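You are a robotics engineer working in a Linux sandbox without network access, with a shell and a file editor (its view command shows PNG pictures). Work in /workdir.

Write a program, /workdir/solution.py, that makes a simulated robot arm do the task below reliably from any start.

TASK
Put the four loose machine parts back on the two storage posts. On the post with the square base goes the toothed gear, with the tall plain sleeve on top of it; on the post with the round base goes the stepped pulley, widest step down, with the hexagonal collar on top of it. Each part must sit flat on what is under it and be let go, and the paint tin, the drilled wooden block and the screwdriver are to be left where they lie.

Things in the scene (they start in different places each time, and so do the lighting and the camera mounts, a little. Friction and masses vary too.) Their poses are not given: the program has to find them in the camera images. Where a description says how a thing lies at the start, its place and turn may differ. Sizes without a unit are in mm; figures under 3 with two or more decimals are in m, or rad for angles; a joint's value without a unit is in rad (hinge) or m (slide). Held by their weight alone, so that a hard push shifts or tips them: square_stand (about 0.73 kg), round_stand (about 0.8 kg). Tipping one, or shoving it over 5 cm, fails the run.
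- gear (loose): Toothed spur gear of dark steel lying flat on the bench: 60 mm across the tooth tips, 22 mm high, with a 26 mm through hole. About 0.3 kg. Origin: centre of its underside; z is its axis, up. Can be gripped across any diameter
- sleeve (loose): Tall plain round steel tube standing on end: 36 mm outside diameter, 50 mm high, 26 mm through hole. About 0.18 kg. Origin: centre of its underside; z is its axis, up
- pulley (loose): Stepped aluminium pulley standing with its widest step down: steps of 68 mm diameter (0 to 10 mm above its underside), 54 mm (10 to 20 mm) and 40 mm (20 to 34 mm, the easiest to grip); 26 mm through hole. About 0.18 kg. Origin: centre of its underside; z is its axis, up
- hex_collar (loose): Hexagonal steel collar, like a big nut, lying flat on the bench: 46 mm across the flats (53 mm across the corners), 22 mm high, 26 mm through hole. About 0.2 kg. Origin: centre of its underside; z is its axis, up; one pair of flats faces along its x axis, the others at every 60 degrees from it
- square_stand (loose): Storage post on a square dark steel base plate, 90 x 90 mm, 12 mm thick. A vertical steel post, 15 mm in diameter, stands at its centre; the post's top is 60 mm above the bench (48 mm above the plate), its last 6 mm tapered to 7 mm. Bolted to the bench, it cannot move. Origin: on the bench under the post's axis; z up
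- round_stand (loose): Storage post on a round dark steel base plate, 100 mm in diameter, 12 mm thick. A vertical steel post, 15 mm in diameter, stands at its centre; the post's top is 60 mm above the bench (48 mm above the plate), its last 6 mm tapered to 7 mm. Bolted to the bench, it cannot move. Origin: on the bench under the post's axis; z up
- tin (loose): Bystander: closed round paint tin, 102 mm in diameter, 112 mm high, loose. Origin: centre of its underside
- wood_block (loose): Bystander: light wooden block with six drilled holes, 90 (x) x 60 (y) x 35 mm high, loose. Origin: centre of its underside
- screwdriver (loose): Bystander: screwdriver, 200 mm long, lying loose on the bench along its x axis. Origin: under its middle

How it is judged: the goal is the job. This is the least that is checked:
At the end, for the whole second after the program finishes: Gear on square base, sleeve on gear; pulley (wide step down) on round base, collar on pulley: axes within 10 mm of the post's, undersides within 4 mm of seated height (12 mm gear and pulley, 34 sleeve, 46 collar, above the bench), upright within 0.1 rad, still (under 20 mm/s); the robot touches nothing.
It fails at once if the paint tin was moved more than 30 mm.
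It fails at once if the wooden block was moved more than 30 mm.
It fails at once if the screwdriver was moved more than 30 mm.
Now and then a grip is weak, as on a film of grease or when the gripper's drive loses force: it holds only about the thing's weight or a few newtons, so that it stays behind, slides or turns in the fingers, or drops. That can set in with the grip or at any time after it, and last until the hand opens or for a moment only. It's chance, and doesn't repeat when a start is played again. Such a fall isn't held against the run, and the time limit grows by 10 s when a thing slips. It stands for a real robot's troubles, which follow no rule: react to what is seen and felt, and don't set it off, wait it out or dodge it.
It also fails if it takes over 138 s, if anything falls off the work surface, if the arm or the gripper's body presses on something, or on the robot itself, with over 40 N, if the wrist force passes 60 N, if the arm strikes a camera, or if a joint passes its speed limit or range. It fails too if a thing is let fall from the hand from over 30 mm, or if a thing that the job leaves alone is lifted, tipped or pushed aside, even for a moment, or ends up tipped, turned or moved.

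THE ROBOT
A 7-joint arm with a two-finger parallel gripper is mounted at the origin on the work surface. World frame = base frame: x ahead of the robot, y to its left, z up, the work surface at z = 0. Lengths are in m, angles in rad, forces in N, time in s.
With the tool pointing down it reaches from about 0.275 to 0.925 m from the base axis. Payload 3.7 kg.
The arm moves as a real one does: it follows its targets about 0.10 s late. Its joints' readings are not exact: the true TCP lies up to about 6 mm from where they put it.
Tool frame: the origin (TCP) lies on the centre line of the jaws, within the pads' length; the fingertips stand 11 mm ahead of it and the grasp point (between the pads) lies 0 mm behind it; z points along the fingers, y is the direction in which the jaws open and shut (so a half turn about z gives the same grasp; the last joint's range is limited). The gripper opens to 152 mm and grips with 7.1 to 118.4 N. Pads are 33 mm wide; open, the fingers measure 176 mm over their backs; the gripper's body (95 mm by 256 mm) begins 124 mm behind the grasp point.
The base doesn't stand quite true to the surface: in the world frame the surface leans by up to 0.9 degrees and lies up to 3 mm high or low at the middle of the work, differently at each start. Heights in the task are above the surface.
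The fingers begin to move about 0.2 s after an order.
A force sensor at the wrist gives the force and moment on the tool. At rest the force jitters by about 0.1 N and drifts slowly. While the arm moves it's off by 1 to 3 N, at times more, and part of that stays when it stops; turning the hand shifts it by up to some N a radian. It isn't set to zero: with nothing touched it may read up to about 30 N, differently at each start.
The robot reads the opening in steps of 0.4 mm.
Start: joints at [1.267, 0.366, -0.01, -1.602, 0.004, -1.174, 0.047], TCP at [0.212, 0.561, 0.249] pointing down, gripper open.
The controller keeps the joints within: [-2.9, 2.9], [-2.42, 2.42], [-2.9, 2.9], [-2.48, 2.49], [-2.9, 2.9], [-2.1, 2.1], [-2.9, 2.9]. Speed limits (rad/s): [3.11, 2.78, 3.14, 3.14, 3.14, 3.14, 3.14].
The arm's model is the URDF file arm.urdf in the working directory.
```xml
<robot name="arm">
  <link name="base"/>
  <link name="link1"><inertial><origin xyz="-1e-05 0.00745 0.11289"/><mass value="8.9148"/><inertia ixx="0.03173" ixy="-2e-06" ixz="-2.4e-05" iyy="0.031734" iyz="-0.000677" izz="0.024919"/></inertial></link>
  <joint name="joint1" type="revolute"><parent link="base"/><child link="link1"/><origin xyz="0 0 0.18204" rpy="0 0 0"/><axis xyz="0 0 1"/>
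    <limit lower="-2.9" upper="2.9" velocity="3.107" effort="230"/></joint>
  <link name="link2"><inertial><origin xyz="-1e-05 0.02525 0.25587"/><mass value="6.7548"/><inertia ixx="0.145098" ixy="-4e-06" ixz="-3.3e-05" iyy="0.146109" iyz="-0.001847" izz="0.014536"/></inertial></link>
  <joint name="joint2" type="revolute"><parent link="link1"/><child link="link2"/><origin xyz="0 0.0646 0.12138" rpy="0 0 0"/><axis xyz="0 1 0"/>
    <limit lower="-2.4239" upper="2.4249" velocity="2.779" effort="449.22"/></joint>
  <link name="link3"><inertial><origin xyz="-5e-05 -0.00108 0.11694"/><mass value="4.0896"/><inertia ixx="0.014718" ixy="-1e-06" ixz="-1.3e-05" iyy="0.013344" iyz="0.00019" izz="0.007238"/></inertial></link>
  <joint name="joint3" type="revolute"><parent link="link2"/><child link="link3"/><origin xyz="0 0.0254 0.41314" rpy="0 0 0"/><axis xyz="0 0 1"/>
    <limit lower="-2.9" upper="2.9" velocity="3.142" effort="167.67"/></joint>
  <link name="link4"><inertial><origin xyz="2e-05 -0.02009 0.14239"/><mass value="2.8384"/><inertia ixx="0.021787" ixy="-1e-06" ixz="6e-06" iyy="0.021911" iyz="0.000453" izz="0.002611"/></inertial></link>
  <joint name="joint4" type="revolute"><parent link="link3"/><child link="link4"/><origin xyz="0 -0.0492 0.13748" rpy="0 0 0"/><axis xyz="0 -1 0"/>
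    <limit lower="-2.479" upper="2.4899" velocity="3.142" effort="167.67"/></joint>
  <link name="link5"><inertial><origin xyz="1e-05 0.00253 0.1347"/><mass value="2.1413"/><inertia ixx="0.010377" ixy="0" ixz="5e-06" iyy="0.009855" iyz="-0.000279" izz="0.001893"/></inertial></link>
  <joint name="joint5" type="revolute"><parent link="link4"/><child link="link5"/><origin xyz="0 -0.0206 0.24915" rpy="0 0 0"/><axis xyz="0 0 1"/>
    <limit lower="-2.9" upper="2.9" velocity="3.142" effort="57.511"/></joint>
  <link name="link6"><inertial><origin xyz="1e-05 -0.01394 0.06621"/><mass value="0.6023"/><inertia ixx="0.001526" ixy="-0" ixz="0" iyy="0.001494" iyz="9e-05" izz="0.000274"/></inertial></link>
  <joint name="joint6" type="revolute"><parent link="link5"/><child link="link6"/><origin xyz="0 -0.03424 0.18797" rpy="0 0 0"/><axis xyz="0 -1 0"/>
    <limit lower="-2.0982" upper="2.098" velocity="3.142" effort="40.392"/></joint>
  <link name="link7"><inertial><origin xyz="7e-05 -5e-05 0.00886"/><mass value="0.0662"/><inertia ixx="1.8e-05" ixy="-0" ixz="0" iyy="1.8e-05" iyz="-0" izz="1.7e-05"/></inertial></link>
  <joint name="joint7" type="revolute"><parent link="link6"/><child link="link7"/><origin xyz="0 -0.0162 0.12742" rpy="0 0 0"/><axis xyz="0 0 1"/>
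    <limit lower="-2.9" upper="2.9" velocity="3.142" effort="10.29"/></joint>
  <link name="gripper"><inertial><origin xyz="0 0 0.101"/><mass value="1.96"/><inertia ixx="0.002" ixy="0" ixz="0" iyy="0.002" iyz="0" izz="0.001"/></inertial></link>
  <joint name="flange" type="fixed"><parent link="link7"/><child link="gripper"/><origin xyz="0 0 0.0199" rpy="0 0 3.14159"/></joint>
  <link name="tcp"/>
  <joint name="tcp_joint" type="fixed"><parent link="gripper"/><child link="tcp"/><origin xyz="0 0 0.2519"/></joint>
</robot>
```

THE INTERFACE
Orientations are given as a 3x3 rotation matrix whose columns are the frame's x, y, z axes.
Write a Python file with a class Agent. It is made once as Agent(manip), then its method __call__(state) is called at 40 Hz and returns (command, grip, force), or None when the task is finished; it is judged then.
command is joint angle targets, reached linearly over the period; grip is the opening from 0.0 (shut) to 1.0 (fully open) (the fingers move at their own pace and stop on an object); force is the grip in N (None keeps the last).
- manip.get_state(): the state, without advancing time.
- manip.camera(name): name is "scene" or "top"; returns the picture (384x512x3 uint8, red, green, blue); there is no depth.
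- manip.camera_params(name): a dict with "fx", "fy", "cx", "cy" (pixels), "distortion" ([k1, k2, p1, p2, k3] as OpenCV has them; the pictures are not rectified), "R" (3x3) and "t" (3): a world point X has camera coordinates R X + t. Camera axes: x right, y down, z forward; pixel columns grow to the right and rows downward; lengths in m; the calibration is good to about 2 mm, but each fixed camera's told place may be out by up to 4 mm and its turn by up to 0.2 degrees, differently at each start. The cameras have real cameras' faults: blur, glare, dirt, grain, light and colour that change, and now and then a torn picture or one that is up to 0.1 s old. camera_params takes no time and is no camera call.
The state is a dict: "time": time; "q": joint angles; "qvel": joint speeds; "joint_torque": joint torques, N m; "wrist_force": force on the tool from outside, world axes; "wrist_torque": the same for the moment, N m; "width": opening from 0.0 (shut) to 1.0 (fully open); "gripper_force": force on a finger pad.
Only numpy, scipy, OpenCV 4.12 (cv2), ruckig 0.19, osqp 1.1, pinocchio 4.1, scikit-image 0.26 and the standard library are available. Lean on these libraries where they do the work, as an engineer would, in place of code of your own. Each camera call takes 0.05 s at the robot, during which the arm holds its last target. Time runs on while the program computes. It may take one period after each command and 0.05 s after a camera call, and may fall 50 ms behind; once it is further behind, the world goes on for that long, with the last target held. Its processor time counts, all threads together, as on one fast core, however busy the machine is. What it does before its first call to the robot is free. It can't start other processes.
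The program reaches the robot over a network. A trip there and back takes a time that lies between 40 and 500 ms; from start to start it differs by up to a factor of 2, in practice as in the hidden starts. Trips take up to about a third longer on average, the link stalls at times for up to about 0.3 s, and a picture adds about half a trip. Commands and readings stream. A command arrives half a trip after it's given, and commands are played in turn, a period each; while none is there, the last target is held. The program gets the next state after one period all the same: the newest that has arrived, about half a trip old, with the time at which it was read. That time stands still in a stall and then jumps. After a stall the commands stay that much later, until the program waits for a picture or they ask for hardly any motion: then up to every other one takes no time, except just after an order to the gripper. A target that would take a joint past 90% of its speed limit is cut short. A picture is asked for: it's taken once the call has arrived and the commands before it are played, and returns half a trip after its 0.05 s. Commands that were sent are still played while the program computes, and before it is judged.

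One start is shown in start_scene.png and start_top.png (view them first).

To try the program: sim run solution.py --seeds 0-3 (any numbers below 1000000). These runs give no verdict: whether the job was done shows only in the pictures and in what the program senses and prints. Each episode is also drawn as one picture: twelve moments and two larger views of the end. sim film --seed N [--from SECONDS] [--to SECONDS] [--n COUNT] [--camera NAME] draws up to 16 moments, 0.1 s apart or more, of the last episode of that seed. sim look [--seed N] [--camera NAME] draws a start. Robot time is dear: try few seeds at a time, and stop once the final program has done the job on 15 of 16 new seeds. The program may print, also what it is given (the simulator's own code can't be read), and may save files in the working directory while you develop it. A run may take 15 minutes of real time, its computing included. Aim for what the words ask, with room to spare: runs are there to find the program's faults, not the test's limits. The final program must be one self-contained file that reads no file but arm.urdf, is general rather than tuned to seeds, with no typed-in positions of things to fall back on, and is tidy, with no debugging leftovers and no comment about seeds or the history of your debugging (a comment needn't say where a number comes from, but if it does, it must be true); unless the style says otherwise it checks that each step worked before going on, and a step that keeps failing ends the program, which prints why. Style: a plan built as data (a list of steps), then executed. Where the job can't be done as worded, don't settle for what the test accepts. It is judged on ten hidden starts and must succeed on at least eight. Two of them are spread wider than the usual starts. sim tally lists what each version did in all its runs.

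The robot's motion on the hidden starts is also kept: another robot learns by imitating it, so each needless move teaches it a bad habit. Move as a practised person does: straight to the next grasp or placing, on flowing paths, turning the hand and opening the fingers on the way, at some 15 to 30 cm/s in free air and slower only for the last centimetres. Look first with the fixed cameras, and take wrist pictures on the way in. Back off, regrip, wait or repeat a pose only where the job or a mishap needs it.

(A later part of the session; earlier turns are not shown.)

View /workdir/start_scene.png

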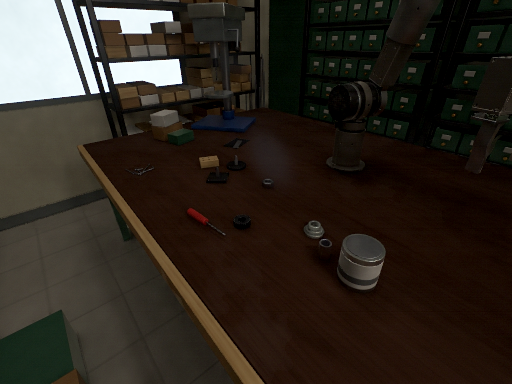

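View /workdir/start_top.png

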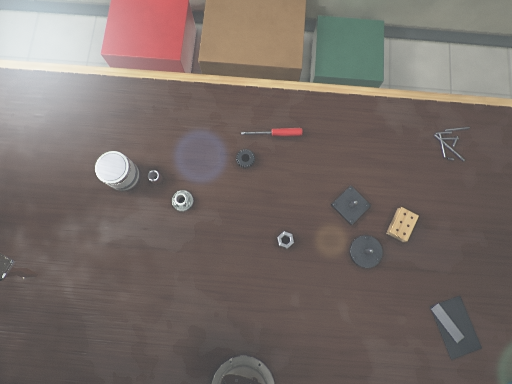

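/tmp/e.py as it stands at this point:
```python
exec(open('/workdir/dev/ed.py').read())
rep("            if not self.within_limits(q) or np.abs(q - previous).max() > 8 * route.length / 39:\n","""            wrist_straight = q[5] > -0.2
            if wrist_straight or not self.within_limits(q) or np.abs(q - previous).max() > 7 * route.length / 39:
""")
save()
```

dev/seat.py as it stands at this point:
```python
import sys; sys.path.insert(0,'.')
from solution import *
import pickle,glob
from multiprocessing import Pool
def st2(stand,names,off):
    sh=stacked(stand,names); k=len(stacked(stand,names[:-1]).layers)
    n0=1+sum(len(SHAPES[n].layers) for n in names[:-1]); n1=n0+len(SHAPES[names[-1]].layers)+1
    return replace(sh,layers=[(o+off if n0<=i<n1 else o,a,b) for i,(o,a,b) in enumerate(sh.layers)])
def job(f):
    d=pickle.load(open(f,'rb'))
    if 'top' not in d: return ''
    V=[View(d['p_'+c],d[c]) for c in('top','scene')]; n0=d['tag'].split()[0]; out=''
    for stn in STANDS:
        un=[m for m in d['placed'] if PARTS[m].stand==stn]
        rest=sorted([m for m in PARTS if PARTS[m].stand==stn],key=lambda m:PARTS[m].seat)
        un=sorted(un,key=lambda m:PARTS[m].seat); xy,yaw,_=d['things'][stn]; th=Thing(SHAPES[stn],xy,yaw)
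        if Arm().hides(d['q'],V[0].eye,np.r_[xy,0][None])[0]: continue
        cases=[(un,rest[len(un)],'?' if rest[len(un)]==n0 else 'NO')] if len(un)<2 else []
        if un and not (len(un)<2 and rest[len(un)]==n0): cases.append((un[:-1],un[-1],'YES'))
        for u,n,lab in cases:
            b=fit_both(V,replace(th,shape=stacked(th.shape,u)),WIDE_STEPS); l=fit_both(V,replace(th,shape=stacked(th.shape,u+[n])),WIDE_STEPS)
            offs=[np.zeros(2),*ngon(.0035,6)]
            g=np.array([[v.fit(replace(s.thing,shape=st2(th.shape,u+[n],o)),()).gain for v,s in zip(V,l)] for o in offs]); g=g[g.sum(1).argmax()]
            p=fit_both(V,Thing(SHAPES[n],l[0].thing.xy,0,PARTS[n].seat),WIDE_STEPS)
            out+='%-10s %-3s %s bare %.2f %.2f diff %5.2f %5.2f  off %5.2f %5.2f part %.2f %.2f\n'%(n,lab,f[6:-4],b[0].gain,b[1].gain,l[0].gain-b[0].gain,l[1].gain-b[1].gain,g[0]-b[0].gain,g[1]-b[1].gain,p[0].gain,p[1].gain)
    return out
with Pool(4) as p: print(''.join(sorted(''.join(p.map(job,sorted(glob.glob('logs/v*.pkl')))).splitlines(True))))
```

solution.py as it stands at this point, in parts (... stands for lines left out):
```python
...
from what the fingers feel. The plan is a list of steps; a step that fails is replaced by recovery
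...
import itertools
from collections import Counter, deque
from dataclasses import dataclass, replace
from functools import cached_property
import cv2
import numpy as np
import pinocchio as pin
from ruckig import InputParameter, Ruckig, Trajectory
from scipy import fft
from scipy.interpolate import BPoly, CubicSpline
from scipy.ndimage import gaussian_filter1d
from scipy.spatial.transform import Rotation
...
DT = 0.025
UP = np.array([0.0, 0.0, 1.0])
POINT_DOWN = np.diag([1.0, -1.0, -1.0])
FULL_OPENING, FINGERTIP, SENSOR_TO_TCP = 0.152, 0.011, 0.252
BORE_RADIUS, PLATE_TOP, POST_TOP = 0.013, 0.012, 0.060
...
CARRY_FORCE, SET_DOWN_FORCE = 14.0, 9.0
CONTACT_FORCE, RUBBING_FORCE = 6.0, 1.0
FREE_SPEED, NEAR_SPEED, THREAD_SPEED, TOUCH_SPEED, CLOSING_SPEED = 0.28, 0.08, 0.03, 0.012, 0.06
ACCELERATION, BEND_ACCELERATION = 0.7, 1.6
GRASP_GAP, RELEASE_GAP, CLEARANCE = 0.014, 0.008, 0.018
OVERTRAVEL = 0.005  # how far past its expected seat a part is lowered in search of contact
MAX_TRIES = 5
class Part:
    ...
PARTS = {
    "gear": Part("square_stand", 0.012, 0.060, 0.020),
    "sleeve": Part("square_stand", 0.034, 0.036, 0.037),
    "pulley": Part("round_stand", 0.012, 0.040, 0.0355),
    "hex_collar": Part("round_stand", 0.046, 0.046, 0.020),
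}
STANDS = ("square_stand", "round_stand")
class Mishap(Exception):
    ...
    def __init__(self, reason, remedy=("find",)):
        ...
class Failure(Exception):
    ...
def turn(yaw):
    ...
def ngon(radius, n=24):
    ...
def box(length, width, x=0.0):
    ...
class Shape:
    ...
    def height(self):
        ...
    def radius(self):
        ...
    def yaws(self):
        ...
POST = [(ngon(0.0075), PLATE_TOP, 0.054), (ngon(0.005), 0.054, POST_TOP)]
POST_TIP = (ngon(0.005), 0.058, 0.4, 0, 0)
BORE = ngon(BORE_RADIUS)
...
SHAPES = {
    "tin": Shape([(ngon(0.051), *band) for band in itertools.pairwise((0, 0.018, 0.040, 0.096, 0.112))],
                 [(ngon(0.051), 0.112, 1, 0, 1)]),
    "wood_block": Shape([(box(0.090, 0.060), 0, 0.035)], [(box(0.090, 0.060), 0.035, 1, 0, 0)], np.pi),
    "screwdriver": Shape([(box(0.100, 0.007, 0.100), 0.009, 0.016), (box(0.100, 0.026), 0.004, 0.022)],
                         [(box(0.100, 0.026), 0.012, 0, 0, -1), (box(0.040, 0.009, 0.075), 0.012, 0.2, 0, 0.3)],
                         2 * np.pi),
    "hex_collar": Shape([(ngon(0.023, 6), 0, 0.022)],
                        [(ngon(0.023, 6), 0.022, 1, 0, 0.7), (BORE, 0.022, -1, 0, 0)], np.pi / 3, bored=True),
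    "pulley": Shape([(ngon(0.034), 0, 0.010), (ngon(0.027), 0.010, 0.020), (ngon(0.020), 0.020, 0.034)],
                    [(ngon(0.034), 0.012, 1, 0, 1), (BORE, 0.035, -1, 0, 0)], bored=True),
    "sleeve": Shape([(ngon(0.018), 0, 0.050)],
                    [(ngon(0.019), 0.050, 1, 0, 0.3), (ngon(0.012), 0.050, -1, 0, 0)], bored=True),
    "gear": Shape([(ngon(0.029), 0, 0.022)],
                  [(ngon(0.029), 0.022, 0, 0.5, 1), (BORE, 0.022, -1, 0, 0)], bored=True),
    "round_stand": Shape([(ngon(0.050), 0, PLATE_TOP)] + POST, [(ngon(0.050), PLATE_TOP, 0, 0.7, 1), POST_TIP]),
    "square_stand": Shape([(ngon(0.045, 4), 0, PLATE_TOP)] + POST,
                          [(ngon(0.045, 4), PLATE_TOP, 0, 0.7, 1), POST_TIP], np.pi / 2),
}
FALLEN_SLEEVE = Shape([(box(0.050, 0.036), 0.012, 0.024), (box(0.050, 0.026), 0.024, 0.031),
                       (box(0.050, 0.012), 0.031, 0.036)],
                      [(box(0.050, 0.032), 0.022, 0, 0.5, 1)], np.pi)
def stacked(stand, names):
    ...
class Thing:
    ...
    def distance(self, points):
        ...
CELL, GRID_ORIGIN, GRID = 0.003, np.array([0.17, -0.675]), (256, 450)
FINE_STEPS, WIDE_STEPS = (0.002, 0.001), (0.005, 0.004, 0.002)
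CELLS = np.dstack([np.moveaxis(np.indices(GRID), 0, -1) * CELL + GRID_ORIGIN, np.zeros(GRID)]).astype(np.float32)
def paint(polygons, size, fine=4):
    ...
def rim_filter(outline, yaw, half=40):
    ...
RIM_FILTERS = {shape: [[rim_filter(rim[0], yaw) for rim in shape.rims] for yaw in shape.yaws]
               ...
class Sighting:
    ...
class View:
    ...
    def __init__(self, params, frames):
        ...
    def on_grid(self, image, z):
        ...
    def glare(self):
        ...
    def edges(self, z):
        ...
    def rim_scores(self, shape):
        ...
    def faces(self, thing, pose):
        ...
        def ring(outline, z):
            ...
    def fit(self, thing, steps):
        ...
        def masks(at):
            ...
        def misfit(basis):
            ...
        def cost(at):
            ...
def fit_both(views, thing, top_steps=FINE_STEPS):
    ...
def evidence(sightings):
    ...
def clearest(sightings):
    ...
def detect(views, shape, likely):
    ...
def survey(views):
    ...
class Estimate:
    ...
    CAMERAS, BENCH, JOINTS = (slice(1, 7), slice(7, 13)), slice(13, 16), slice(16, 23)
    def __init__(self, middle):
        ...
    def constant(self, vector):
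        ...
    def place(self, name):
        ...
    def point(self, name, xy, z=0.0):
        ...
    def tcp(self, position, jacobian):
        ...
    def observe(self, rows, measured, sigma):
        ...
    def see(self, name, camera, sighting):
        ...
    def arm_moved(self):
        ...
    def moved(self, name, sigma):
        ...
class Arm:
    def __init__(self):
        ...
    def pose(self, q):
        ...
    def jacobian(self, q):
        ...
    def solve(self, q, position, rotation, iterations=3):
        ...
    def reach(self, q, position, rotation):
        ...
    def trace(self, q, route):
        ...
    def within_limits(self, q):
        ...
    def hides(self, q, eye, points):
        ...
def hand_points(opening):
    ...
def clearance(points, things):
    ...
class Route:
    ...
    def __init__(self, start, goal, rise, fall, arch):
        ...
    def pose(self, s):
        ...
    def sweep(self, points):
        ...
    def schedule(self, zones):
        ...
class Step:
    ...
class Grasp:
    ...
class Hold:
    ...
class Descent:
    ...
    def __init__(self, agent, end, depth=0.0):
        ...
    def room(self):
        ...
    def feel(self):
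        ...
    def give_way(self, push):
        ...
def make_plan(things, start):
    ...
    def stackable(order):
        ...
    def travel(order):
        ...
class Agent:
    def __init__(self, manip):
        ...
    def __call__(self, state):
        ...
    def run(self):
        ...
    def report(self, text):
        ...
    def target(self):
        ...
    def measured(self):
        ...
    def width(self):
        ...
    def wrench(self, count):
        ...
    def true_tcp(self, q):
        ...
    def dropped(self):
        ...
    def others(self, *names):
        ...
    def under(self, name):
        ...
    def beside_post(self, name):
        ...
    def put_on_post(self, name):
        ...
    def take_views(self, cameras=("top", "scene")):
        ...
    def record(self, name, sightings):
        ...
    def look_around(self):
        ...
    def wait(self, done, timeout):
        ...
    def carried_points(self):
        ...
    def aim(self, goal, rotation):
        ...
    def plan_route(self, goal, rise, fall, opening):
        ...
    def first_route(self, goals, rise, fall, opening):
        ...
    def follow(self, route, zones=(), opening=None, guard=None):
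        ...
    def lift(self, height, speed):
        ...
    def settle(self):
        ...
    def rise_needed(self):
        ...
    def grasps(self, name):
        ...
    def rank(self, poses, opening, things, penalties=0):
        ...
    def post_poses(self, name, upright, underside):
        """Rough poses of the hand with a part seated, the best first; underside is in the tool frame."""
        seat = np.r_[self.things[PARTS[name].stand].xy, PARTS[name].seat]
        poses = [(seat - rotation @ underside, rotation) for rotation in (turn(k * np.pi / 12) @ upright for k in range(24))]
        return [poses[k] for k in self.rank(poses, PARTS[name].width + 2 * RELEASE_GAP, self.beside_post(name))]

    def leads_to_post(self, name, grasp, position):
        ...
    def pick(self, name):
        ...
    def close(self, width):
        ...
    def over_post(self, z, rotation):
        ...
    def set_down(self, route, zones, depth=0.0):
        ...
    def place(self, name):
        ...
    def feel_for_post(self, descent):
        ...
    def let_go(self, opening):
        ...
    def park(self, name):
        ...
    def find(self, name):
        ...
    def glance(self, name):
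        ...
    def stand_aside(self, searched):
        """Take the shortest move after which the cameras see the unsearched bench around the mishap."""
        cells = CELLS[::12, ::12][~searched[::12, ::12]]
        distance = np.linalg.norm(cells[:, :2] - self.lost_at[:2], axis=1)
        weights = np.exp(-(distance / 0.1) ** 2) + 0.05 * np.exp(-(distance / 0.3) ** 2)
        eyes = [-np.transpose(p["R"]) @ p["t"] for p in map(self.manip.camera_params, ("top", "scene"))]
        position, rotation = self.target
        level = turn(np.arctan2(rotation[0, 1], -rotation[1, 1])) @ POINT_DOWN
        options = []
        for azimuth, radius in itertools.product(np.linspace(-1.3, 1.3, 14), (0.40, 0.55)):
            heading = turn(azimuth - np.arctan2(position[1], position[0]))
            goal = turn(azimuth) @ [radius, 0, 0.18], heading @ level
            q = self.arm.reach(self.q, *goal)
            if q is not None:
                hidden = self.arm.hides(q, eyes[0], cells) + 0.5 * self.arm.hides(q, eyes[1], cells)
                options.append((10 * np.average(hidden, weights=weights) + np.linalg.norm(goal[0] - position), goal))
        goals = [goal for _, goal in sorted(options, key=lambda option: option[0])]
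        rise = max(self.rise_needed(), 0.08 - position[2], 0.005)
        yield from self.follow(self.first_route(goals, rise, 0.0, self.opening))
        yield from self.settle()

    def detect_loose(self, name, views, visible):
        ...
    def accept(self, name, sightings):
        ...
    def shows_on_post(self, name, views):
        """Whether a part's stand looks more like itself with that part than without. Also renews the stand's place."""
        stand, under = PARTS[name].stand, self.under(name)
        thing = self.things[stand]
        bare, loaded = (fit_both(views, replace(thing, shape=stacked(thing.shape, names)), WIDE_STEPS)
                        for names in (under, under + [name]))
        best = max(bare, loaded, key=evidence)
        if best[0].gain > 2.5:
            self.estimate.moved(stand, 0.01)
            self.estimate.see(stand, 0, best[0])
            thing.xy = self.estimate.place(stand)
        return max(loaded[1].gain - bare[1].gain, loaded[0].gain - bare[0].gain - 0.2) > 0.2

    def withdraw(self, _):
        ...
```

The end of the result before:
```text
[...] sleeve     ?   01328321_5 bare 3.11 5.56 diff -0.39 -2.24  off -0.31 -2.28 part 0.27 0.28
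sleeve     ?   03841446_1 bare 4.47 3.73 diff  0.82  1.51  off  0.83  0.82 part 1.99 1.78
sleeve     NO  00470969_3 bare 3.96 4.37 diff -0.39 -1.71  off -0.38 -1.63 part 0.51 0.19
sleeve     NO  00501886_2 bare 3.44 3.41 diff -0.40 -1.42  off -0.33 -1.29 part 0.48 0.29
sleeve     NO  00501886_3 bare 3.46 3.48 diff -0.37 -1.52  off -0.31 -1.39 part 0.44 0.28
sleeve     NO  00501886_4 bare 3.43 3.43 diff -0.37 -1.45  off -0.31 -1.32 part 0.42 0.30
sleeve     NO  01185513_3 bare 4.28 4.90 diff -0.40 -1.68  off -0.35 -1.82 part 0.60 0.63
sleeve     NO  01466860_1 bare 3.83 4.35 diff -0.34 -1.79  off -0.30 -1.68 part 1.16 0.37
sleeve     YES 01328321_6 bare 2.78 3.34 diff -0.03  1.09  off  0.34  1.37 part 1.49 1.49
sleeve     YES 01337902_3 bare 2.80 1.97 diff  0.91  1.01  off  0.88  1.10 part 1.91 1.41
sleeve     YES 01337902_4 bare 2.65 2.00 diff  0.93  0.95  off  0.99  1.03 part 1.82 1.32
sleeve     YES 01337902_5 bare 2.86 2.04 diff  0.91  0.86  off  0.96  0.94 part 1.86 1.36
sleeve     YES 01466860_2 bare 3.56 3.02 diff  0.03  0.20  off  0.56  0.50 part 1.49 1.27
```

```bash
cd /workdir; cat > /tmp/e.py <<'E'
exec(open('/workdir/dev/ed.py').read())
rep('''"""Whether a part's stand looks more like itself with that part than without. Also renews the stand's place."""''',
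'''"""Whether a part is seen seated, judged from how well it fits there and from how much better
        its stand fits with it than without. Also renews the stand's place."""''')
rep('''        return max(loaded[1].gain - bare[1].gain, loaded[0].gain - bare[0].gain - 0.2) > 0.2
''','''        alone = views[0].fit(Thing(SHAPES[name], loaded[0].thing.xy, 0.0, PARTS[name].seat), WIDE_STEPS)
        return alone.gain + sum(max(a.gain - b.gain, -0.3) for a, b in zip(loaded, bare)) > 0.8
''')
rep("        cells = CELLS[::12, ::12][~searched[::12, ::12]]\n        distance = np.linalg.norm(cells[:, :2] - self.lost_at[:2], axis=1)\n",
"        cells = CELLS[::12, ::12]\n        distance = np.linalg.norm(cells[..., :2] - self.lost_at[:2], axis=-1)\n")
rep("0.05 * np.exp(-(distance / 0.3) ** 2)\n","0.05 * np.exp(-(distance / 0.3) ** 2)\n        weights[searched[::12, ::12]] *= 0.01\n")
rep('''        poses = [(seat - rotation @ underside, rotation) for rotation in (turn(k * np.pi / 12) @ upright for k in range(24))]
''','''        rotations = [turn(k * np.pi / 12) @ upright for k in range(24)]
        poses = [(seat - rotation @ underside, rotation) for rotation in rotations]
''')
save()
E
python3 /tmp/e.py; cat > dev/seat2.py <<'E'
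import sys; sys.path.insert(0,'.')
from solution import *
import pickle,glob
for f in sorted(glob.glob('logs/v*.pkl')):
    d=pickle.load(open(f,'rb'))
    if 'top' not in d: continue
    V=[View(d['p_'+c],d[c]) for c in('top','scene')]; n=d['tag'].split()[0]
    a=Agent(None); a.estimate=Estimate(np.array([.55,0])); a.placed=d['placed']; a.things={m:Thing(SHAPES[m],*t) for m,t in d['things'].items()}
    print(f[6:-4],n,a.shows_on_post(n,V),end=' | ')
E
OMP_NUM_THREADS=1 python3 dev/seat2.py; echo; awk 'length>120{print FILENAME":"NR": "length}' solution.py; python3 -m pyflakes solution.py 2>&1 | head -3; sed -n '58,345p' solution.py
```

```bash
cd /workdir; sed -n '/def plan_route/,/def park/p' solution.py
```

```text
00470969_1 pulley False | 00470969_2 gear False | 00470969_3 hex_collar True | 00470969_4 sleeve False | 00470969_5 sleeve True | 00501886_2 pulley False | 00501886_3 pulley False | 00501886_4 hex_collar True | 00501886_5 sleeve False | 00501886_6 sleeve True | 00529532_1 gear False | 00529532_2 sleeve False | 00529532_3 sleeve False | 00529532_4 sleeve True | 00529532_5 sleeve True | 01185513_1 pulley False | 01185513_2 gear False | 01185513_3 hex_collar True | 01328321_1 pulley False | 01328321_2 pulley False | 01328321_3 pulley False | 01328321_4 gear False | 01328321_5 sleeve False | 01328321_6 hex_collar True | 01337902_1 gear False | 01337902_3 pulley False | 01337902_4 hex_collar True | 01337902_5 hex_collar False | 01466860_1 pulley False | 01466860_2 hex_collar False | 02404397_1 gear True | 03841446_1 sleeve True | 06131387_2 gear False | 
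class Mishap(Exception):
    """A step did not work; the steps named in remedy come before the part is tried again."""

    def __init__(self, reason, remedy=("find",)):
        super().__init__(reason)
        self.remedy = remedy


class Failure(Exception):
    """The job cannot go on."""


# ---------------------------------------------------------------- shapes

def turn(yaw):
    return pin.exp3(yaw * UP)


def ngon(radius, n=24):
    """Regular polygon with a flat facing +x; the radius is measured to the flats."""
    angles = (np.arange(n) + 0.5) * 2 * np.pi / n
    return np.c_[np.cos(angles), np.sin(angles)] * radius / np.cos(np.pi / n)


def box(length, width, x=0.0):
    return ngon(0.5, 4) * (length, width) + (x, 0)


@dataclass(eq=False)
class Shape:
    """layers: prisms (outline, bottom, top), from the bench upwards.
    rims: (outline, height, brighter, contrast, greyer), weighting what is expected inside that edge.
    period: the turn after which the shape looks the same, 0 if it is round."""
    layers: list
    rims: list
    period: float = 0.0
    bored: bool = False

    @property
    def height(self):
        return self.layers[-1][2]

    @property
    def radius(self):
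        return np.linalg.norm(self.rims[0][0], axis=1).max()

    @property
    def yaws(self):
        return np.arange(0, max(self.period, 0.1) - 1e-6, np.pi / 18)


POST = [(ngon(0.0075), PLATE_TOP, 0.054), (ngon(0.005), 0.054, POST_TOP)]
POST_TIP = (ngon(0.005), 0.058, 0.4, 0, 0)
BORE = ngon(BORE_RADIUS)
# In the order in which they are looked for: the least easily mistaken first.
SHAPES = {
    "tin": Shape([(ngon(0.051), *band) for band in itertools.pairwise((0, 0.018, 0.040, 0.096, 0.112))],
                 [(ngon(0.051), 0.112, 1, 0, 1)]),
    "wood_block": Shape([(box(0.090, 0.060), 0, 0.035)], [(box(0.090, 0.060), 0.035, 1, 0, 0)], np.pi),
    "screwdriver": Shape([(box(0.100, 0.007, 0.100), 0.009, 0.016), (box(0.100, 0.026), 0.004, 0.022)],
                         [(box(0.100, 0.026), 0.012, 0, 0, -1), (box(0.040, 0.009, 0.075), 0.012, 0.2, 0, 0.3)],
                         2 * np.pi),
    "hex_collar": Shape([(ngon(0.023, 6), 0, 0.022)],
                        [(ngon(0.023, 6), 0.022, 1, 0, 0.7), (BORE, 0.022, -1, 0, 0)], np.pi / 3, bored=True),
    "pulley": Shape([(ngon(0.034), 0, 0.010), (ngon(0.027), 0.010, 0.020), (ngon(0.020), 0.020, 0.034)],
                    [(ngon(0.034), 0.012, 1, 0, 1), (BORE, 0.035, -1, 0, 0)], bored=True),
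    "sleeve": Shape([(ngon(0.018), 0, 0.050)],
                    [(ngon(0.019), 0.050, 1, 0, 0.3), (ngon(0.012), 0.050, -1, 0, 0)], bored=True),
    "gear": Shape([(ngon(0.029), 0, 0.022)],
                  [(ngon(0.029), 0.022, 0, 0.5, 1), (BORE, 0.022, -1, 0, 0)], bored=True),
    "round_stand": Shape([(ngon(0.050), 0, PLATE_TOP)] + POST, [(ngon(0.050), PLATE_TOP, 0, 0.7, 1), POST_TIP]),
    "square_stand": Shape([(ngon(0.045, 4), 0, PLATE_TOP)] + POST,
                          [(ngon(0.045, 4), PLATE_TOP, 0, 0.7, 1), POST_TIP], np.pi / 2),
}
FALLEN_SLEEVE = Shape([(box(0.050, 0.036), 0.012, 0.024), (box(0.050, 0.026), 0.024, 0.031),
                       (box(0.050, 0.012), 0.031, 0.036)],
                      [(box(0.050, 0.032), 0.022, 0, 0.5, 1)], np.pi)


def stacked(stand, names):
    """The shape of a stand with the named parts seated on it."""
    layers = stand.layers[:1] + [(outline, PARTS[name].seat + bottom, PARTS[name].seat + top)
                                 for name in names for outline, bottom, top in SHAPES[name].layers]
    top = layers[-1][2]
    bore = [(BORE, top, top)] if names else []
    return replace(stand, layers=layers + bore + [(o, max(low, top), high) for o, low, high in POST if high > top])


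@dataclass
class Thing:
    shape: Shape
    xy: np.ndarray
    yaw: float
    z: float = 0.0  # of its underside, above the bench

    def distance(self, points):
        """From each point to the thing, taking its layers as boxes or cylinders down to the bench."""
        local = (points - np.r_[self.xy, self.z]) @ turn(self.yaw)
        gaps = []
        for outline, _, top in self.shape.layers:
            if len(outline) == 4:
                excess = np.abs(local[..., :2] - outline.mean(0)) - np.ptp(outline, axis=0) / 2
                side = np.hypot(*np.moveaxis(excess.clip(0), -1, 0)) + excess.max(-1).clip(None, 0)
            else:
                side = np.hypot(local[..., 0], local[..., 1]) - np.hypot(*outline[0])
            gaps.append(np.maximum(side, local[..., 2] - top))
        return np.min(gaps, 0)


# ---------------------------------------------------------------- vision

CELL, GRID_ORIGIN, GRID = 0.003, np.array([0.17, -0.675]), (256, 450)
FINE_STEPS, WIDE_STEPS = (0.002, 0.001), (0.005, 0.004, 0.002)
CELLS = np.dstack([np.moveaxis(np.indices(GRID), 0, -1) * CELL + GRID_ORIGIN, np.zeros(GRID)]).astype(np.float32)


def paint(polygons, size, fine=4):
    """Per-pixel coverage of convex polygons, each painted over the ones before it."""
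    labels = np.zeros((size[1] * fine, size[0] * fine), np.uint8)
    for k, points in enumerate(polygons):
        hull = cv2.convexHull((((points + 0.5) * fine - 0.5) * 16).round().astype(np.int32))
        cv2.fillConvexPoly(labels, hull, k + 1, cv2.LINE_8, 4)
    return np.array([cv2.resize(cv2.compare(labels, k + 1, cv2.CMP_EQ), size, interpolation=cv2.INTER_AREA)
                     for k in range(len(polygons))], np.float32) / 255


def rim_filter(outline, yaw, half=40):
    """Spectrum of a filled outline on the grid, per unit of its perimeter."""
    points = (outline @ turn(yaw)[:2, :2].T / CELL).astype(np.float32)
    mask = np.zeros(GRID, np.float32)
    mask[:2 * half, :2 * half] = paint([points[:, ::-1] + half], (2 * half, 2 * half))[0]
    return fft.rfft2(np.roll(mask, (-half, -half), (0, 1)) / cv2.arcLength(points, True)).conj()


RIM_FILTERS = {shape: [[rim_filter(rim[0], yaw) for rim in shape.rims] for yaw in shape.yaws]
               for shape in (*SHAPES.values(), FALLEN_SLEEVE)}


@dataclass
class Sighting:
    """A shape fitted to one view; gain says how much better than bare bench it explains the pixels."""
    thing: Thing
    gain: float
    eye: np.ndarray


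class View:
    """The mean of three pictures from one camera, less whatever only one of them shows, undistorted."""

    def __init__(self, params, frames):
        K = np.array([[params["fx"], 0, params["cx"]], [0, params["fy"], params["cy"]], [0, 0, 1]])
        self.P = K @ np.c_[params["R"], params["t"]]
        self.eye = -np.transpose(params["R"]) @ params["t"]
        frames = np.array(frames, np.float32)
        median = frames.sum(0) - frames.max(0) - frames.min(0)
        self.rgb = cv2.undistort(frames.clip(median - 30, median + 30).mean(0), K, np.asarray(params["distortion"]))
        r, g, b = cv2.split(self.rgb + 20)
        redness = cv2.GaussianBlur(np.log(r / np.sqrt(g * b)), (0, 0), 0.8)
        self.features = cv2.merge([np.log(r + g + b), redness])
        self.spectra = {}

    def on_grid(self, image, z):
        """An image as it falls on the grid at height z."""
        to_world = np.array([[0, CELL, GRID_ORIGIN[0]], [CELL, 0, GRID_ORIGIN[1]], [0, 0, z], [0, 0, 1]])
        return cv2.warpPerspective(image, self.P @ to_world, GRID[::-1], None,
                                   cv2.INTER_LINEAR | cv2.WARP_INVERSE_MAP, cv2.BORDER_REPLICATE)

    @cached_property
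    def glare(self):
        """For each grid cell, from 0 to 1, how far the picture is washed out around it."""
        return ((cv2.blur(self.on_grid(self.rgb.min(2), 0.02), (25, 25)) - 205) / 30).clip(0, 1)

    def edges(self, z):
        """Spectra which, summed inside an outline at height z, give how much of it is an edge
        that is brighter inside, and how much one that is greyer inside."""
        if z not in self.spectra:
            plan = self.on_grid(self.features, z)
            gx, gy = cv2.Sobel(plan, -1, 0, 1), cv2.Sobel(plan, -1, 1, 0)
            size = cv2.magnitude(gx, gy)
            size = cv2.magnitude(size, 1.5 * cv2.blur(size, (37, 37))) + 1e-3
            divergence = (cv2.Sobel(gx / size, -1, 0, 1) + cv2.Sobel(gy / size, -1, 1, 0)) / 8
            self.spectra[z] = fft.rfft2(-divergence[..., 0]), fft.rfft2(divergence[..., 1])
        return self.spectra[z]

    def rim_scores(self, shape):
        """How well the shape's rims match (at most 1), for each of its trial yaws and each grid cell."""
        maps = []
        for filters in RIM_FILTERS[shape]:
            signed = unsigned = 0
            for (_, z, brighter, contrast, greyer), rim in zip(shape.rims, filters):
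                light, grey = self.edges(z)
                signed = signed + rim * (brighter * light + greyer * grey)
                if contrast:
                    unsigned = unsigned + contrast * np.abs(fft.irfft2(rim * light, GRID))
            maps.append(fft.irfft2(signed, GRID) + unsigned)
        return np.array(maps) / np.float32(sum(np.abs(rim[2:]).sum() for rim in shape.rims))

    def faces(self, thing, pose):
        """The thing's sides, tops and bore in pixels, from back to front, at a pose (x, y, yaw)."""
        P = self.P @ pin.SE3(turn(pose[2]), np.r_[pose[:2], thing.z]).homogeneous

        def ring(outline, z):
            pixels = outline @ P[:, :2].T + z * P[:, 2] + P[:, 3]
            return pixels[:, :2] / pixels[:, 2:]

        faces = []
        for outline, bottom, top in thing.shape.layers:
            lid = ring(outline, top)
            faces += [np.vstack([ring(outline, bottom), lid]), lid]
        return faces + [ring(BORE, thing.shape.height)] * thing.shape.bored

    def fit(self, thing, steps):
        """Shift and turn the thing until its faces, each of one free colour, best explain the picture."""
        pose = np.r_[thing.xy, thing.yaw]
        corners = np.vstack(self.faces(thing, pose))
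        low, high = corners.min(0).astype(int) - 6, corners.max(0).astype(int) + 8
        if low.min() < 0 or (high > self.rgb.shape[1::-1]).any():
            return Sighting(thing, 0.0, self.eye)

        def masks(at):
            return paint([face - low for face in self.faces(thing, at)], tuple(high - low))

        near = cv2.dilate(masks(pose).sum(0), cv2.getStructuringElement(cv2.MORPH_ELLIPSE, (9, 9))) > 0.5
        pixels = self.rgb[low[1]:high[1], low[0]:high[0]][near].astype(float)
        bench = np.c_[np.ones(len(pixels)), np.argwhere(near)]

        def misfit(basis):
            colours = np.linalg.solve(basis.T @ basis + 1e-3 * np.eye(basis.shape[1]), basis.T @ pixels)
            rest = pixels - basis @ colours
            return np.linalg.slogdet(rest.T @ rest / len(rest) + np.eye(3))[1]

        def cost(at):
            return misfit(np.column_stack([cv2.GaussianBlur(m, (5, 5), 0.6)[near] for m in masks(at)] + [bench]))

        for step in steps:
            for d in np.diag([step, step, step / thing.shape.radius])[:3 if thing.shape.period else 2]:
                before, here, after = cost(pose - d), cost(pose), cost(pose + d)
                pose += d * np.clip((before - after) / max(2 * (before - 2 * here + after), 1e-9), -1.2, 1.2)
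        return Sighting(replace(thing, xy=pose[:2], yaw=pose[2]), misfit(bench) - cost(pose), self.eye)


def fit_both(views, thing, top_steps=FINE_STEPS):
    top = views[0].fit(thing, top_steps)
    return top, views[1].fit(top.thing if top.gain > 1 else thing, WIDE_STEPS)


def evidence(sightings):
    top, scene = sightings
    return max(top.gain + 0.5 * scene.gain, scene.gain)


def clearest(sightings):
    top, scene = sightings
    return top if top.gain > min(scene.gain, 1.8) else scene


def detect(views, shape, likely):
    """The top and scene sightings of the best match to a shape, weighting the grid cells by likely."""
    top, scene = (view.rim_scores(shape) for view in views)
    glare = views[0].glare
    # The scene view is given 9 mm of slack for the cameras' disagreement, except where it has to stand in.
    score = (1 - glare) * top.max(0) + 1.3 * glare * scene.max(0) + 0.6 * cv2.dilate(scene.max(0), np.ones((7, 7)))
    score *= likely
    enough, found = 0.75 * score.max(), []
    while len(found) < 3 and score.max() >= enough:
        i, j = np.unravel_index(score.argmax(), GRID)
        yaw = shape.yaws[(top if glare[i, j] < 0.7 else scene)[:, i, j].argmax()]
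        found.append(fit_both(views, Thing(shape, CELLS[i, j, :2].astype(float), yaw)))
        cv2.circle(score, (int(j), int(i)), round((shape.radius + 0.015) / CELL), 0, -1)
    return max(found, key=evidence)


def survey(views):
    """Sightings of everything on the bench."""
    free, found = np.ones(GRID, bool), {}
    for name, shape in SHAPES.items():
        found[name] = detect(views, shape, free)
        free &= clearest(found[name]).thing.distance(CELLS) > 0.012
    return found


# ---------------------------------------------------------------- estimation

class Estimate:
    """Kalman filter over the camera mounts' errors, the bench plane, the joint offsets and the things'
    places. Quantities are handled as rows that multiply the state, whose first entry is a constant 1."""
    CAMERAS, BENCH, JOINTS = (slice(1, 7), slice(7, 13)), slice(13, 16), slice(16, 23)
```

```text
    def plan_route(self, goal, rise, fall, opening):
        """The lowest route to goal that keeps clear of everything, or None if there is none for the joints."""
        start = self.target
        points = hand_points(opening)
        if self.hold:
            points = np.vstack([points, self.carried_points()])
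        # What is under the hand at either end is passed closely by design; the rest gets a wider berth.
        things = self.others(self.hold and self.hold.name)
        berths = [0.010 if min(np.linalg.norm(thing.xy - end[0][:2]) for end in (start, goal)) < 0.03 else CLEARANCE
                  for thing in things]
        arch = np.clip(0.25 * np.linalg.norm((goal[0] - start[0])[:2]), 0.004, 0.06)
        best = None
        for extra_rise, extra_fall in sorted(itertools.product((0, 0.012, 0.03, 0.06, 0.10), repeat=2), key=sum):
            route = Route(start, goal, rise + extra_rise, fall + extra_fall, arch)
            swept = route.sweep(points)
            spare = min(thing.distance(swept).min() - berth for thing, berth in zip(things, berths))
            if best is None or spare > best[0] + 0.002:
                best = spare, route
            if spare >= 0:
                break
        spare, route = best
        return route if spare > -CLEARANCE and self.arm.trace(self.q, route) is not None else None

    def first_route(self, goals, rise, fall, opening):
        """A route to the first of the goals that can be reached."""
        for goal in goals:
            route = goal[0] is not None and self.plan_route(goal, rise, fall, opening)
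            if route:
                return route
        raise Failure("the arm cannot get to where it has to go")

    def follow(self, route, zones=(), opening=None, guard=None):
        """Move along a route. Ends at once if the guard feels contact, and brakes if the held part is lost.
        Given an opening, the fingers take it once they are clear, and are told to close just before the end."""
        schedule = route.schedule(zones)
        ticks = np.arange(len(schedule))
        s, tick, rate = 0.0, 0.0, 1.0
        for _ in range(len(schedule) + round(4.0 / DT)):
            if tick >= ticks[-1] or rate <= 0:
                break
            tick += rate
            if guard and s > route.length - route.fall:
                tick = min(tick, np.interp(s + guard.room(), schedule, ticks))
            s = np.interp(tick, ticks, schedule)
            position, rotation = route.pose(s)
            self.q = self.arm.solve(self.q, position + (guard.sidestep if guard else 0), rotation)
            if opening and s >= route.rise:
                self.opening = opening - CLOSING_SPEED * DT * max(tick + 8 - len(schedule), 0)
            yield
            if rate == 1 and self.dropped():
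                self.lost_at = self.measured[0]
            if rate < 1 or self.dropped():
                rate -= DT / 0.3
            elif guard and guard.feel():
                return
        if rate < 1:
            self.hold = None
            raise Mishap("it slipped out of the fingers")

    def lift(self, height, speed):
        position, rotation = self.target
        move, trajectory = InputParameter(1), Trajectory(1)
        move.target_position, move.max_velocity = [height], [speed]
        move.max_acceleration, move.max_jerk = [ACCELERATION], [10.0]
        Ruckig(1).calculate(move, trajectory)
        for t in np.arange(DT, trajectory.duration + DT, DT):
            self.q = self.arm.solve(self.q, position + trajectory.at_time(t)[0][0] * UP, rotation)
            yield

    def settle(self):
        yield from self.wait(lambda: np.linalg.norm(self.measured[0] - self.target[0]) < 0.003, 1.0)

    def rise_needed(self):
        """How far the open hand has to go straight up to be above whatever is between or beside its fingers."""
        position, rotation = self.target
        lowest = (hand_points(self.width) @ rotation[2]).min() + position[2]
        tops = [thing.z + thing.shape.height for thing in self.things.values()
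                if np.linalg.norm(thing.xy - position[:2]) < 0.03]
        return max(max(tops, default=0) + 0.014 - lowest, 0)

    # ---- steps

    def grasps(self, name):
        """From above with the jaws across any diameter, or a pair of flats. A fallen sleeve is taken with the
        hand leaning, so that a quarter turn to lean the other way stands the sleeve up."""
        thing, current = self.things[name], self.target[1]
        if thing.shape is FALLEN_SLEEVE:
            for lean, end, flip in itertools.product(np.radians((45, 25)), (0, np.pi), (0, np.pi)):
                along, across = turn(thing.yaw + end).T[:2]
                rotation = pin.exp3(-lean * across) @ turn(thing.yaw + flip) @ POINT_DOWN
                height = thing.z + 0.0075 - (hand_points(0) @ rotation[2]).min()
                yield Grasp(rotation, pin.exp3(np.pi / 2 * across) @ rotation,
                            height * UP - 0.004 * along, (thing.z + 0.018) * UP + 0.025 * along)
            return
        if thing.shape.period:
            yaws = thing.yaw + np.pi / 2 + np.arange(6) * np.pi / 3
        else:
            yaws = np.arctan2(current[1, 0], current[0, 0]) + np.arange(24) * np.pi / 12
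        for yaw in yaws:
            rotation = turn(yaw) @ POINT_DOWN
            yield Grasp(rotation, rotation, (thing.z + PARTS[name].hold) * UP, thing.z * UP)

    def rank(self, poses, opening, things, penalties=0):
        """Indices of the hand's poses, the best first, for room, little turning and an unwound last joint.
        Poses that are cramped while others are not are left out."""
        positions, rotations = map(np.array, zip(*poses))
        room = clearance(hand_points(opening) @ rotations.transpose(0, 2, 1) + positions[:, None], things)
        turning = Rotation.from_matrix(rotations @ self.target[1].T).magnitude()
        wound = -np.sum(positions[:, :2] * rotations[:, :2, 0], 1) / np.linalg.norm(positions[:, :2], axis=1)
        cost = 150 * (CLEARANCE - room).clip(0) + 0.3 * turning + wound.clip(0) + penalties
        return [k for k in np.argsort(cost) if room[k] > min(room.max() - 0.003, 0.007)]

    def post_poses(self, name, upright, underside):
        """Rough poses of the hand with a part seated, the best first; underside is in the tool frame."""
        seat = np.r_[self.things[PARTS[name].stand].xy, PARTS[name].seat]
        rotations = [turn(k * np.pi / 12) @ upright for k in range(24)]
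        poses = [(seat - rotation @ underside, rotation) for rotation in rotations]
        return [poses[k] for k in self.rank(poses, PARTS[name].width + 2 * RELEASE_GAP, self.beside_post(name))]

    def leads_to_post(self, name, grasp, position):
        """Whether the joints can take the hand to a grasp and from there to the part's post."""
        pose = position, grasp.rotation
        q = self.arm.trace(self.q, Route(self.target, pose, self.rise_needed(), 0.04, 0.05))
        underside = grasp.rotation.T @ (grasp.underside_offset - grasp.tcp_offset)
        return q is not None and any(self.arm.trace(q, Route(pose, goal, 0.04, 0.05, 0.05)) is not None
                                     for goal in self.post_poses(name, grasp.upright, underside))

    def pick(self, name):
        part, thing = PARTS[name], self.things[name]
        opening = part.width + 2 * GRASP_GAP
        grasps = list(self.grasps(name))
        poses = [(np.r_[thing.xy, 0] + g.tcp_offset, g.rotation) for g in grasps]
        # Placing without turning the hand lets the errors at both ends cancel, so room at the post counts too.
        at_post = np.array([hand_points(part.width + 2 * RELEASE_GAP) @ g.upright.T for g in grasps])
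        room = clearance(at_post + np.r_[self.things[part.stand].xy, part.seat + part.hold], self.beside_post(name))
        order = self.rank(poses, opening, self.others(name), 50 * (CLEARANCE - room).clip(0))
        base = self.estimate.point(name, thing.xy)
        goals = ((self.aim(base + self.estimate.constant(grasps[k].tcp_offset), grasps[k].rotation), grasps[k].rotation)
                 for k in order if self.leads_to_post(name, grasps[k], poses[k][0]))
        fall = 0.04 if thing.shape is FALLEN_SLEEVE else thing.shape.height + FINGERTIP - part.hold + 0.012
        route = self.first_route(goals, self.rise_needed(), fall, opening)
        grasp = next(g for g in grasps if g.rotation is route.goal[1])
        self.force = CARRY_FORCE
        yield from self.follow(route, [(fall, 0, NEAR_SPEED)], opening)

        offset = yield from self.close(part.width)
        on_bench = self.wrench(2)[2] - self.wrench(60)[2] > 8 and self.width > part.width + 0.005
        on_lower_step = name == "pulley" and abs(self.width - 0.054) < 0.004
        if on_bench or on_lower_step:
            self.report(f"pick {name}: the fingertips are too low")
            tcp = self.true_tcp(self.states[-1]["q"]) - base
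            self.estimate.observe(tcp[2:], thing.z + FINGERTIP + (0.0185 if on_lower_step else 0), 0.0015)
            yield from self.let_go(opening)
            yield from self.lift(0.006, NEAR_SPEED)
            offset = yield from self.close(part.width)
        self.lost_at = self.measured[0]
        if abs(self.width - part.width) > 0.005:
            raise Mishap(f"the fingers closed to {1000 * self.width:.0f} mm")

        underside = base + self.estimate.constant(grasp.underside_offset)
        underside = grasp.rotation.T @ (underside - self.true_tcp(self.states[-1]["q"]))
        stood_free = clearance(np.r_[thing.xy, 0][None], self.others(name)) > thing.shape.radius + 0.005
        if offset is not None and stood_free and thing.shape is not FALLEN_SLEEVE:
            self.estimate.arm_moved()
            self.estimate.observe(underside[1:2], offset, 0.0012)
        underside[1] = 0  # the jaws have centred it
        self.hold = Hold(name, underside, grasp.upright, self.width)

    def close(self, width):
        """Close on a part. Returns how far off centre it stood along the jaws' axis, known from how far
        one pad pushed it before the other arrived, or None if that was not felt clearly."""
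        began = self.states[-1]["time"]
        for _ in range(round(2.0 / DT)):
            self.opening = self.opening - CLOSING_SPEED * DT if self.opening > width - 0.006 else 0.0
            yield
            if self.states[-1]["gripper_force"] > 0.6 * CARRY_FORCE or self.width < width - 0.01:
                break
        self.opening = 0.0
        states = [state for state in self.states if state["time"] >= began]
        widths = FULL_OPENING * np.array([state["width"] for state in states])
        moments = np.array([state["wrist_torque"] for state in states]) @ self.target[1][:, 0]
        first = np.argmax([state["gripper_force"] > 0.02 for state in states])
        if first < 4 or widths[first - 1] - widths[first] > 0.004:
            return None
        closed = max(self.width, width - 0.0005)
        pushing = moments[first:][widths[first:] > closed + 0.0008] - np.median(moments[first - 4:first])
        if not len(pushing):
            return 0.0
        if abs(pushing.mean()) < 0.025:
            return None
        return -np.sign(pushing.mean()) * (widths[first - 1:first + 1].mean() - closed) / 2

    def over_post(self, z, rotation):
        """The TCP target that puts the held part's underside on its post's axis at height z."""
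        stand = PARTS[self.hold.name].stand
        return self.aim(self.estimate.point(stand, self.things[stand].xy, z) - rotation @ self.hold.underside, rotation)

    def set_down(self, route, zones, depth=0.0):
        """Follow a route until the held part is stopped from below or the route runs out."""
        descent = Descent(self, route.goal[0], depth)
        yield from self.follow(route, zones, guard=descent)
        yield from self.wait(lambda: descent.feel() or self.measured[0][2] < descent.end[2] + 0.0007, 0.8)
        return descent

    def place(self, name):
        part, hold = PARTS[name], self.hold
        depth = POST_TOP - part.seat
        tip = OVERTRAVEL + depth
        zones = [(tip + 0.006, tip - 0.009, THREAD_SPEED), (tip, 0, NEAR_SPEED), (OVERTRAVEL + 0.003, 0, TOUCH_SPEED)]
        rotations = [rotation for _, rotation in self.post_poses(name, hold.upright, hold.underside @ self.estimate.x)]
        rise = self.rise_needed() - 0.006
        for _ in range(2):
            goals = ((self.over_post(part.seat - OVERTRAVEL, rotation), rotation) for rotation in rotations)
            route = self.first_route(goals, rise, tip + 0.016, hold.width)
            rotation = route.goal[1]
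            self.force = CARRY_FORCE
            descent = yield from self.set_down(route, zones, depth)
            felt, height = descent.contact is not None, self.measured[0][2] - descent.seat
            if not felt or height < np.clip(depth - 0.016, 0.007, 0.020):
                break  # too low for the post to be anywhere but in the bore
            self.report(f"place {name}: it landed on the post's tip")
            yield from self.feel_for_post(descent)
            rotations, rise = [rotation], max(descent.tip + 0.016 - self.target[0][2], 0.005)
        else:
            raise Mishap("it will not go onto the post", ("park", "find"))

        slipped = self.dropped()
        yield from self.let_go(part.width + 2 * RELEASE_GAP)
        self.lost_at = self.measured[0]
        self.put_on_post(name)
        if slipped or not felt or height > 0.012:
            raise Mishap("it was not felt to sit at its height")
        self.placed.add(name)

    def feel_for_post(self, descent):
        """The held part has landed on its post's tip: the moment tells on which side of the bore."""
        yield
        load = descent.contact + self.wrench(1) - descent.rest
        rotation = self.measured[1]
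        underside = rotation @ self.hold.underside
        bore = underside @ self.estimate.x + SENSOR_TO_TCP * rotation[:, 2]
        side = (bore[2] * load[:2] + [-load[4], load[3]]) / max(load[2], CONTACT_FORCE) - bore[:2]
        offset = side * np.clip(np.linalg.norm(side) - 0.004, 0.007, 0.012) / np.linalg.norm(side)
        stand = PARTS[self.hold.name].stand
        self.estimate.moved(stand, 0.006)
        post = self.estimate.point(stand, self.things[stand].xy)
        self.estimate.observe((post - self.true_tcp(self.states[-1]["q"]) - underside)[:2], offset, 0.002)

    def let_go(self, opening):
        """Open the fingers, and meanwhile stop pressing down."""
        width, self.hold, self.opening = self.width, None, opening
        yield from self.lift(np.clip(1.4 * (self.measured[0][2] - self.target[0][2]), 0, 0.008), NEAR_SPEED)
        if not (yield from self.wait(lambda: self.width > min(width + 0.002, opening - 0.002), 2.0)):
            raise Failure("the fingers do not open")

    def park(self, name):
```

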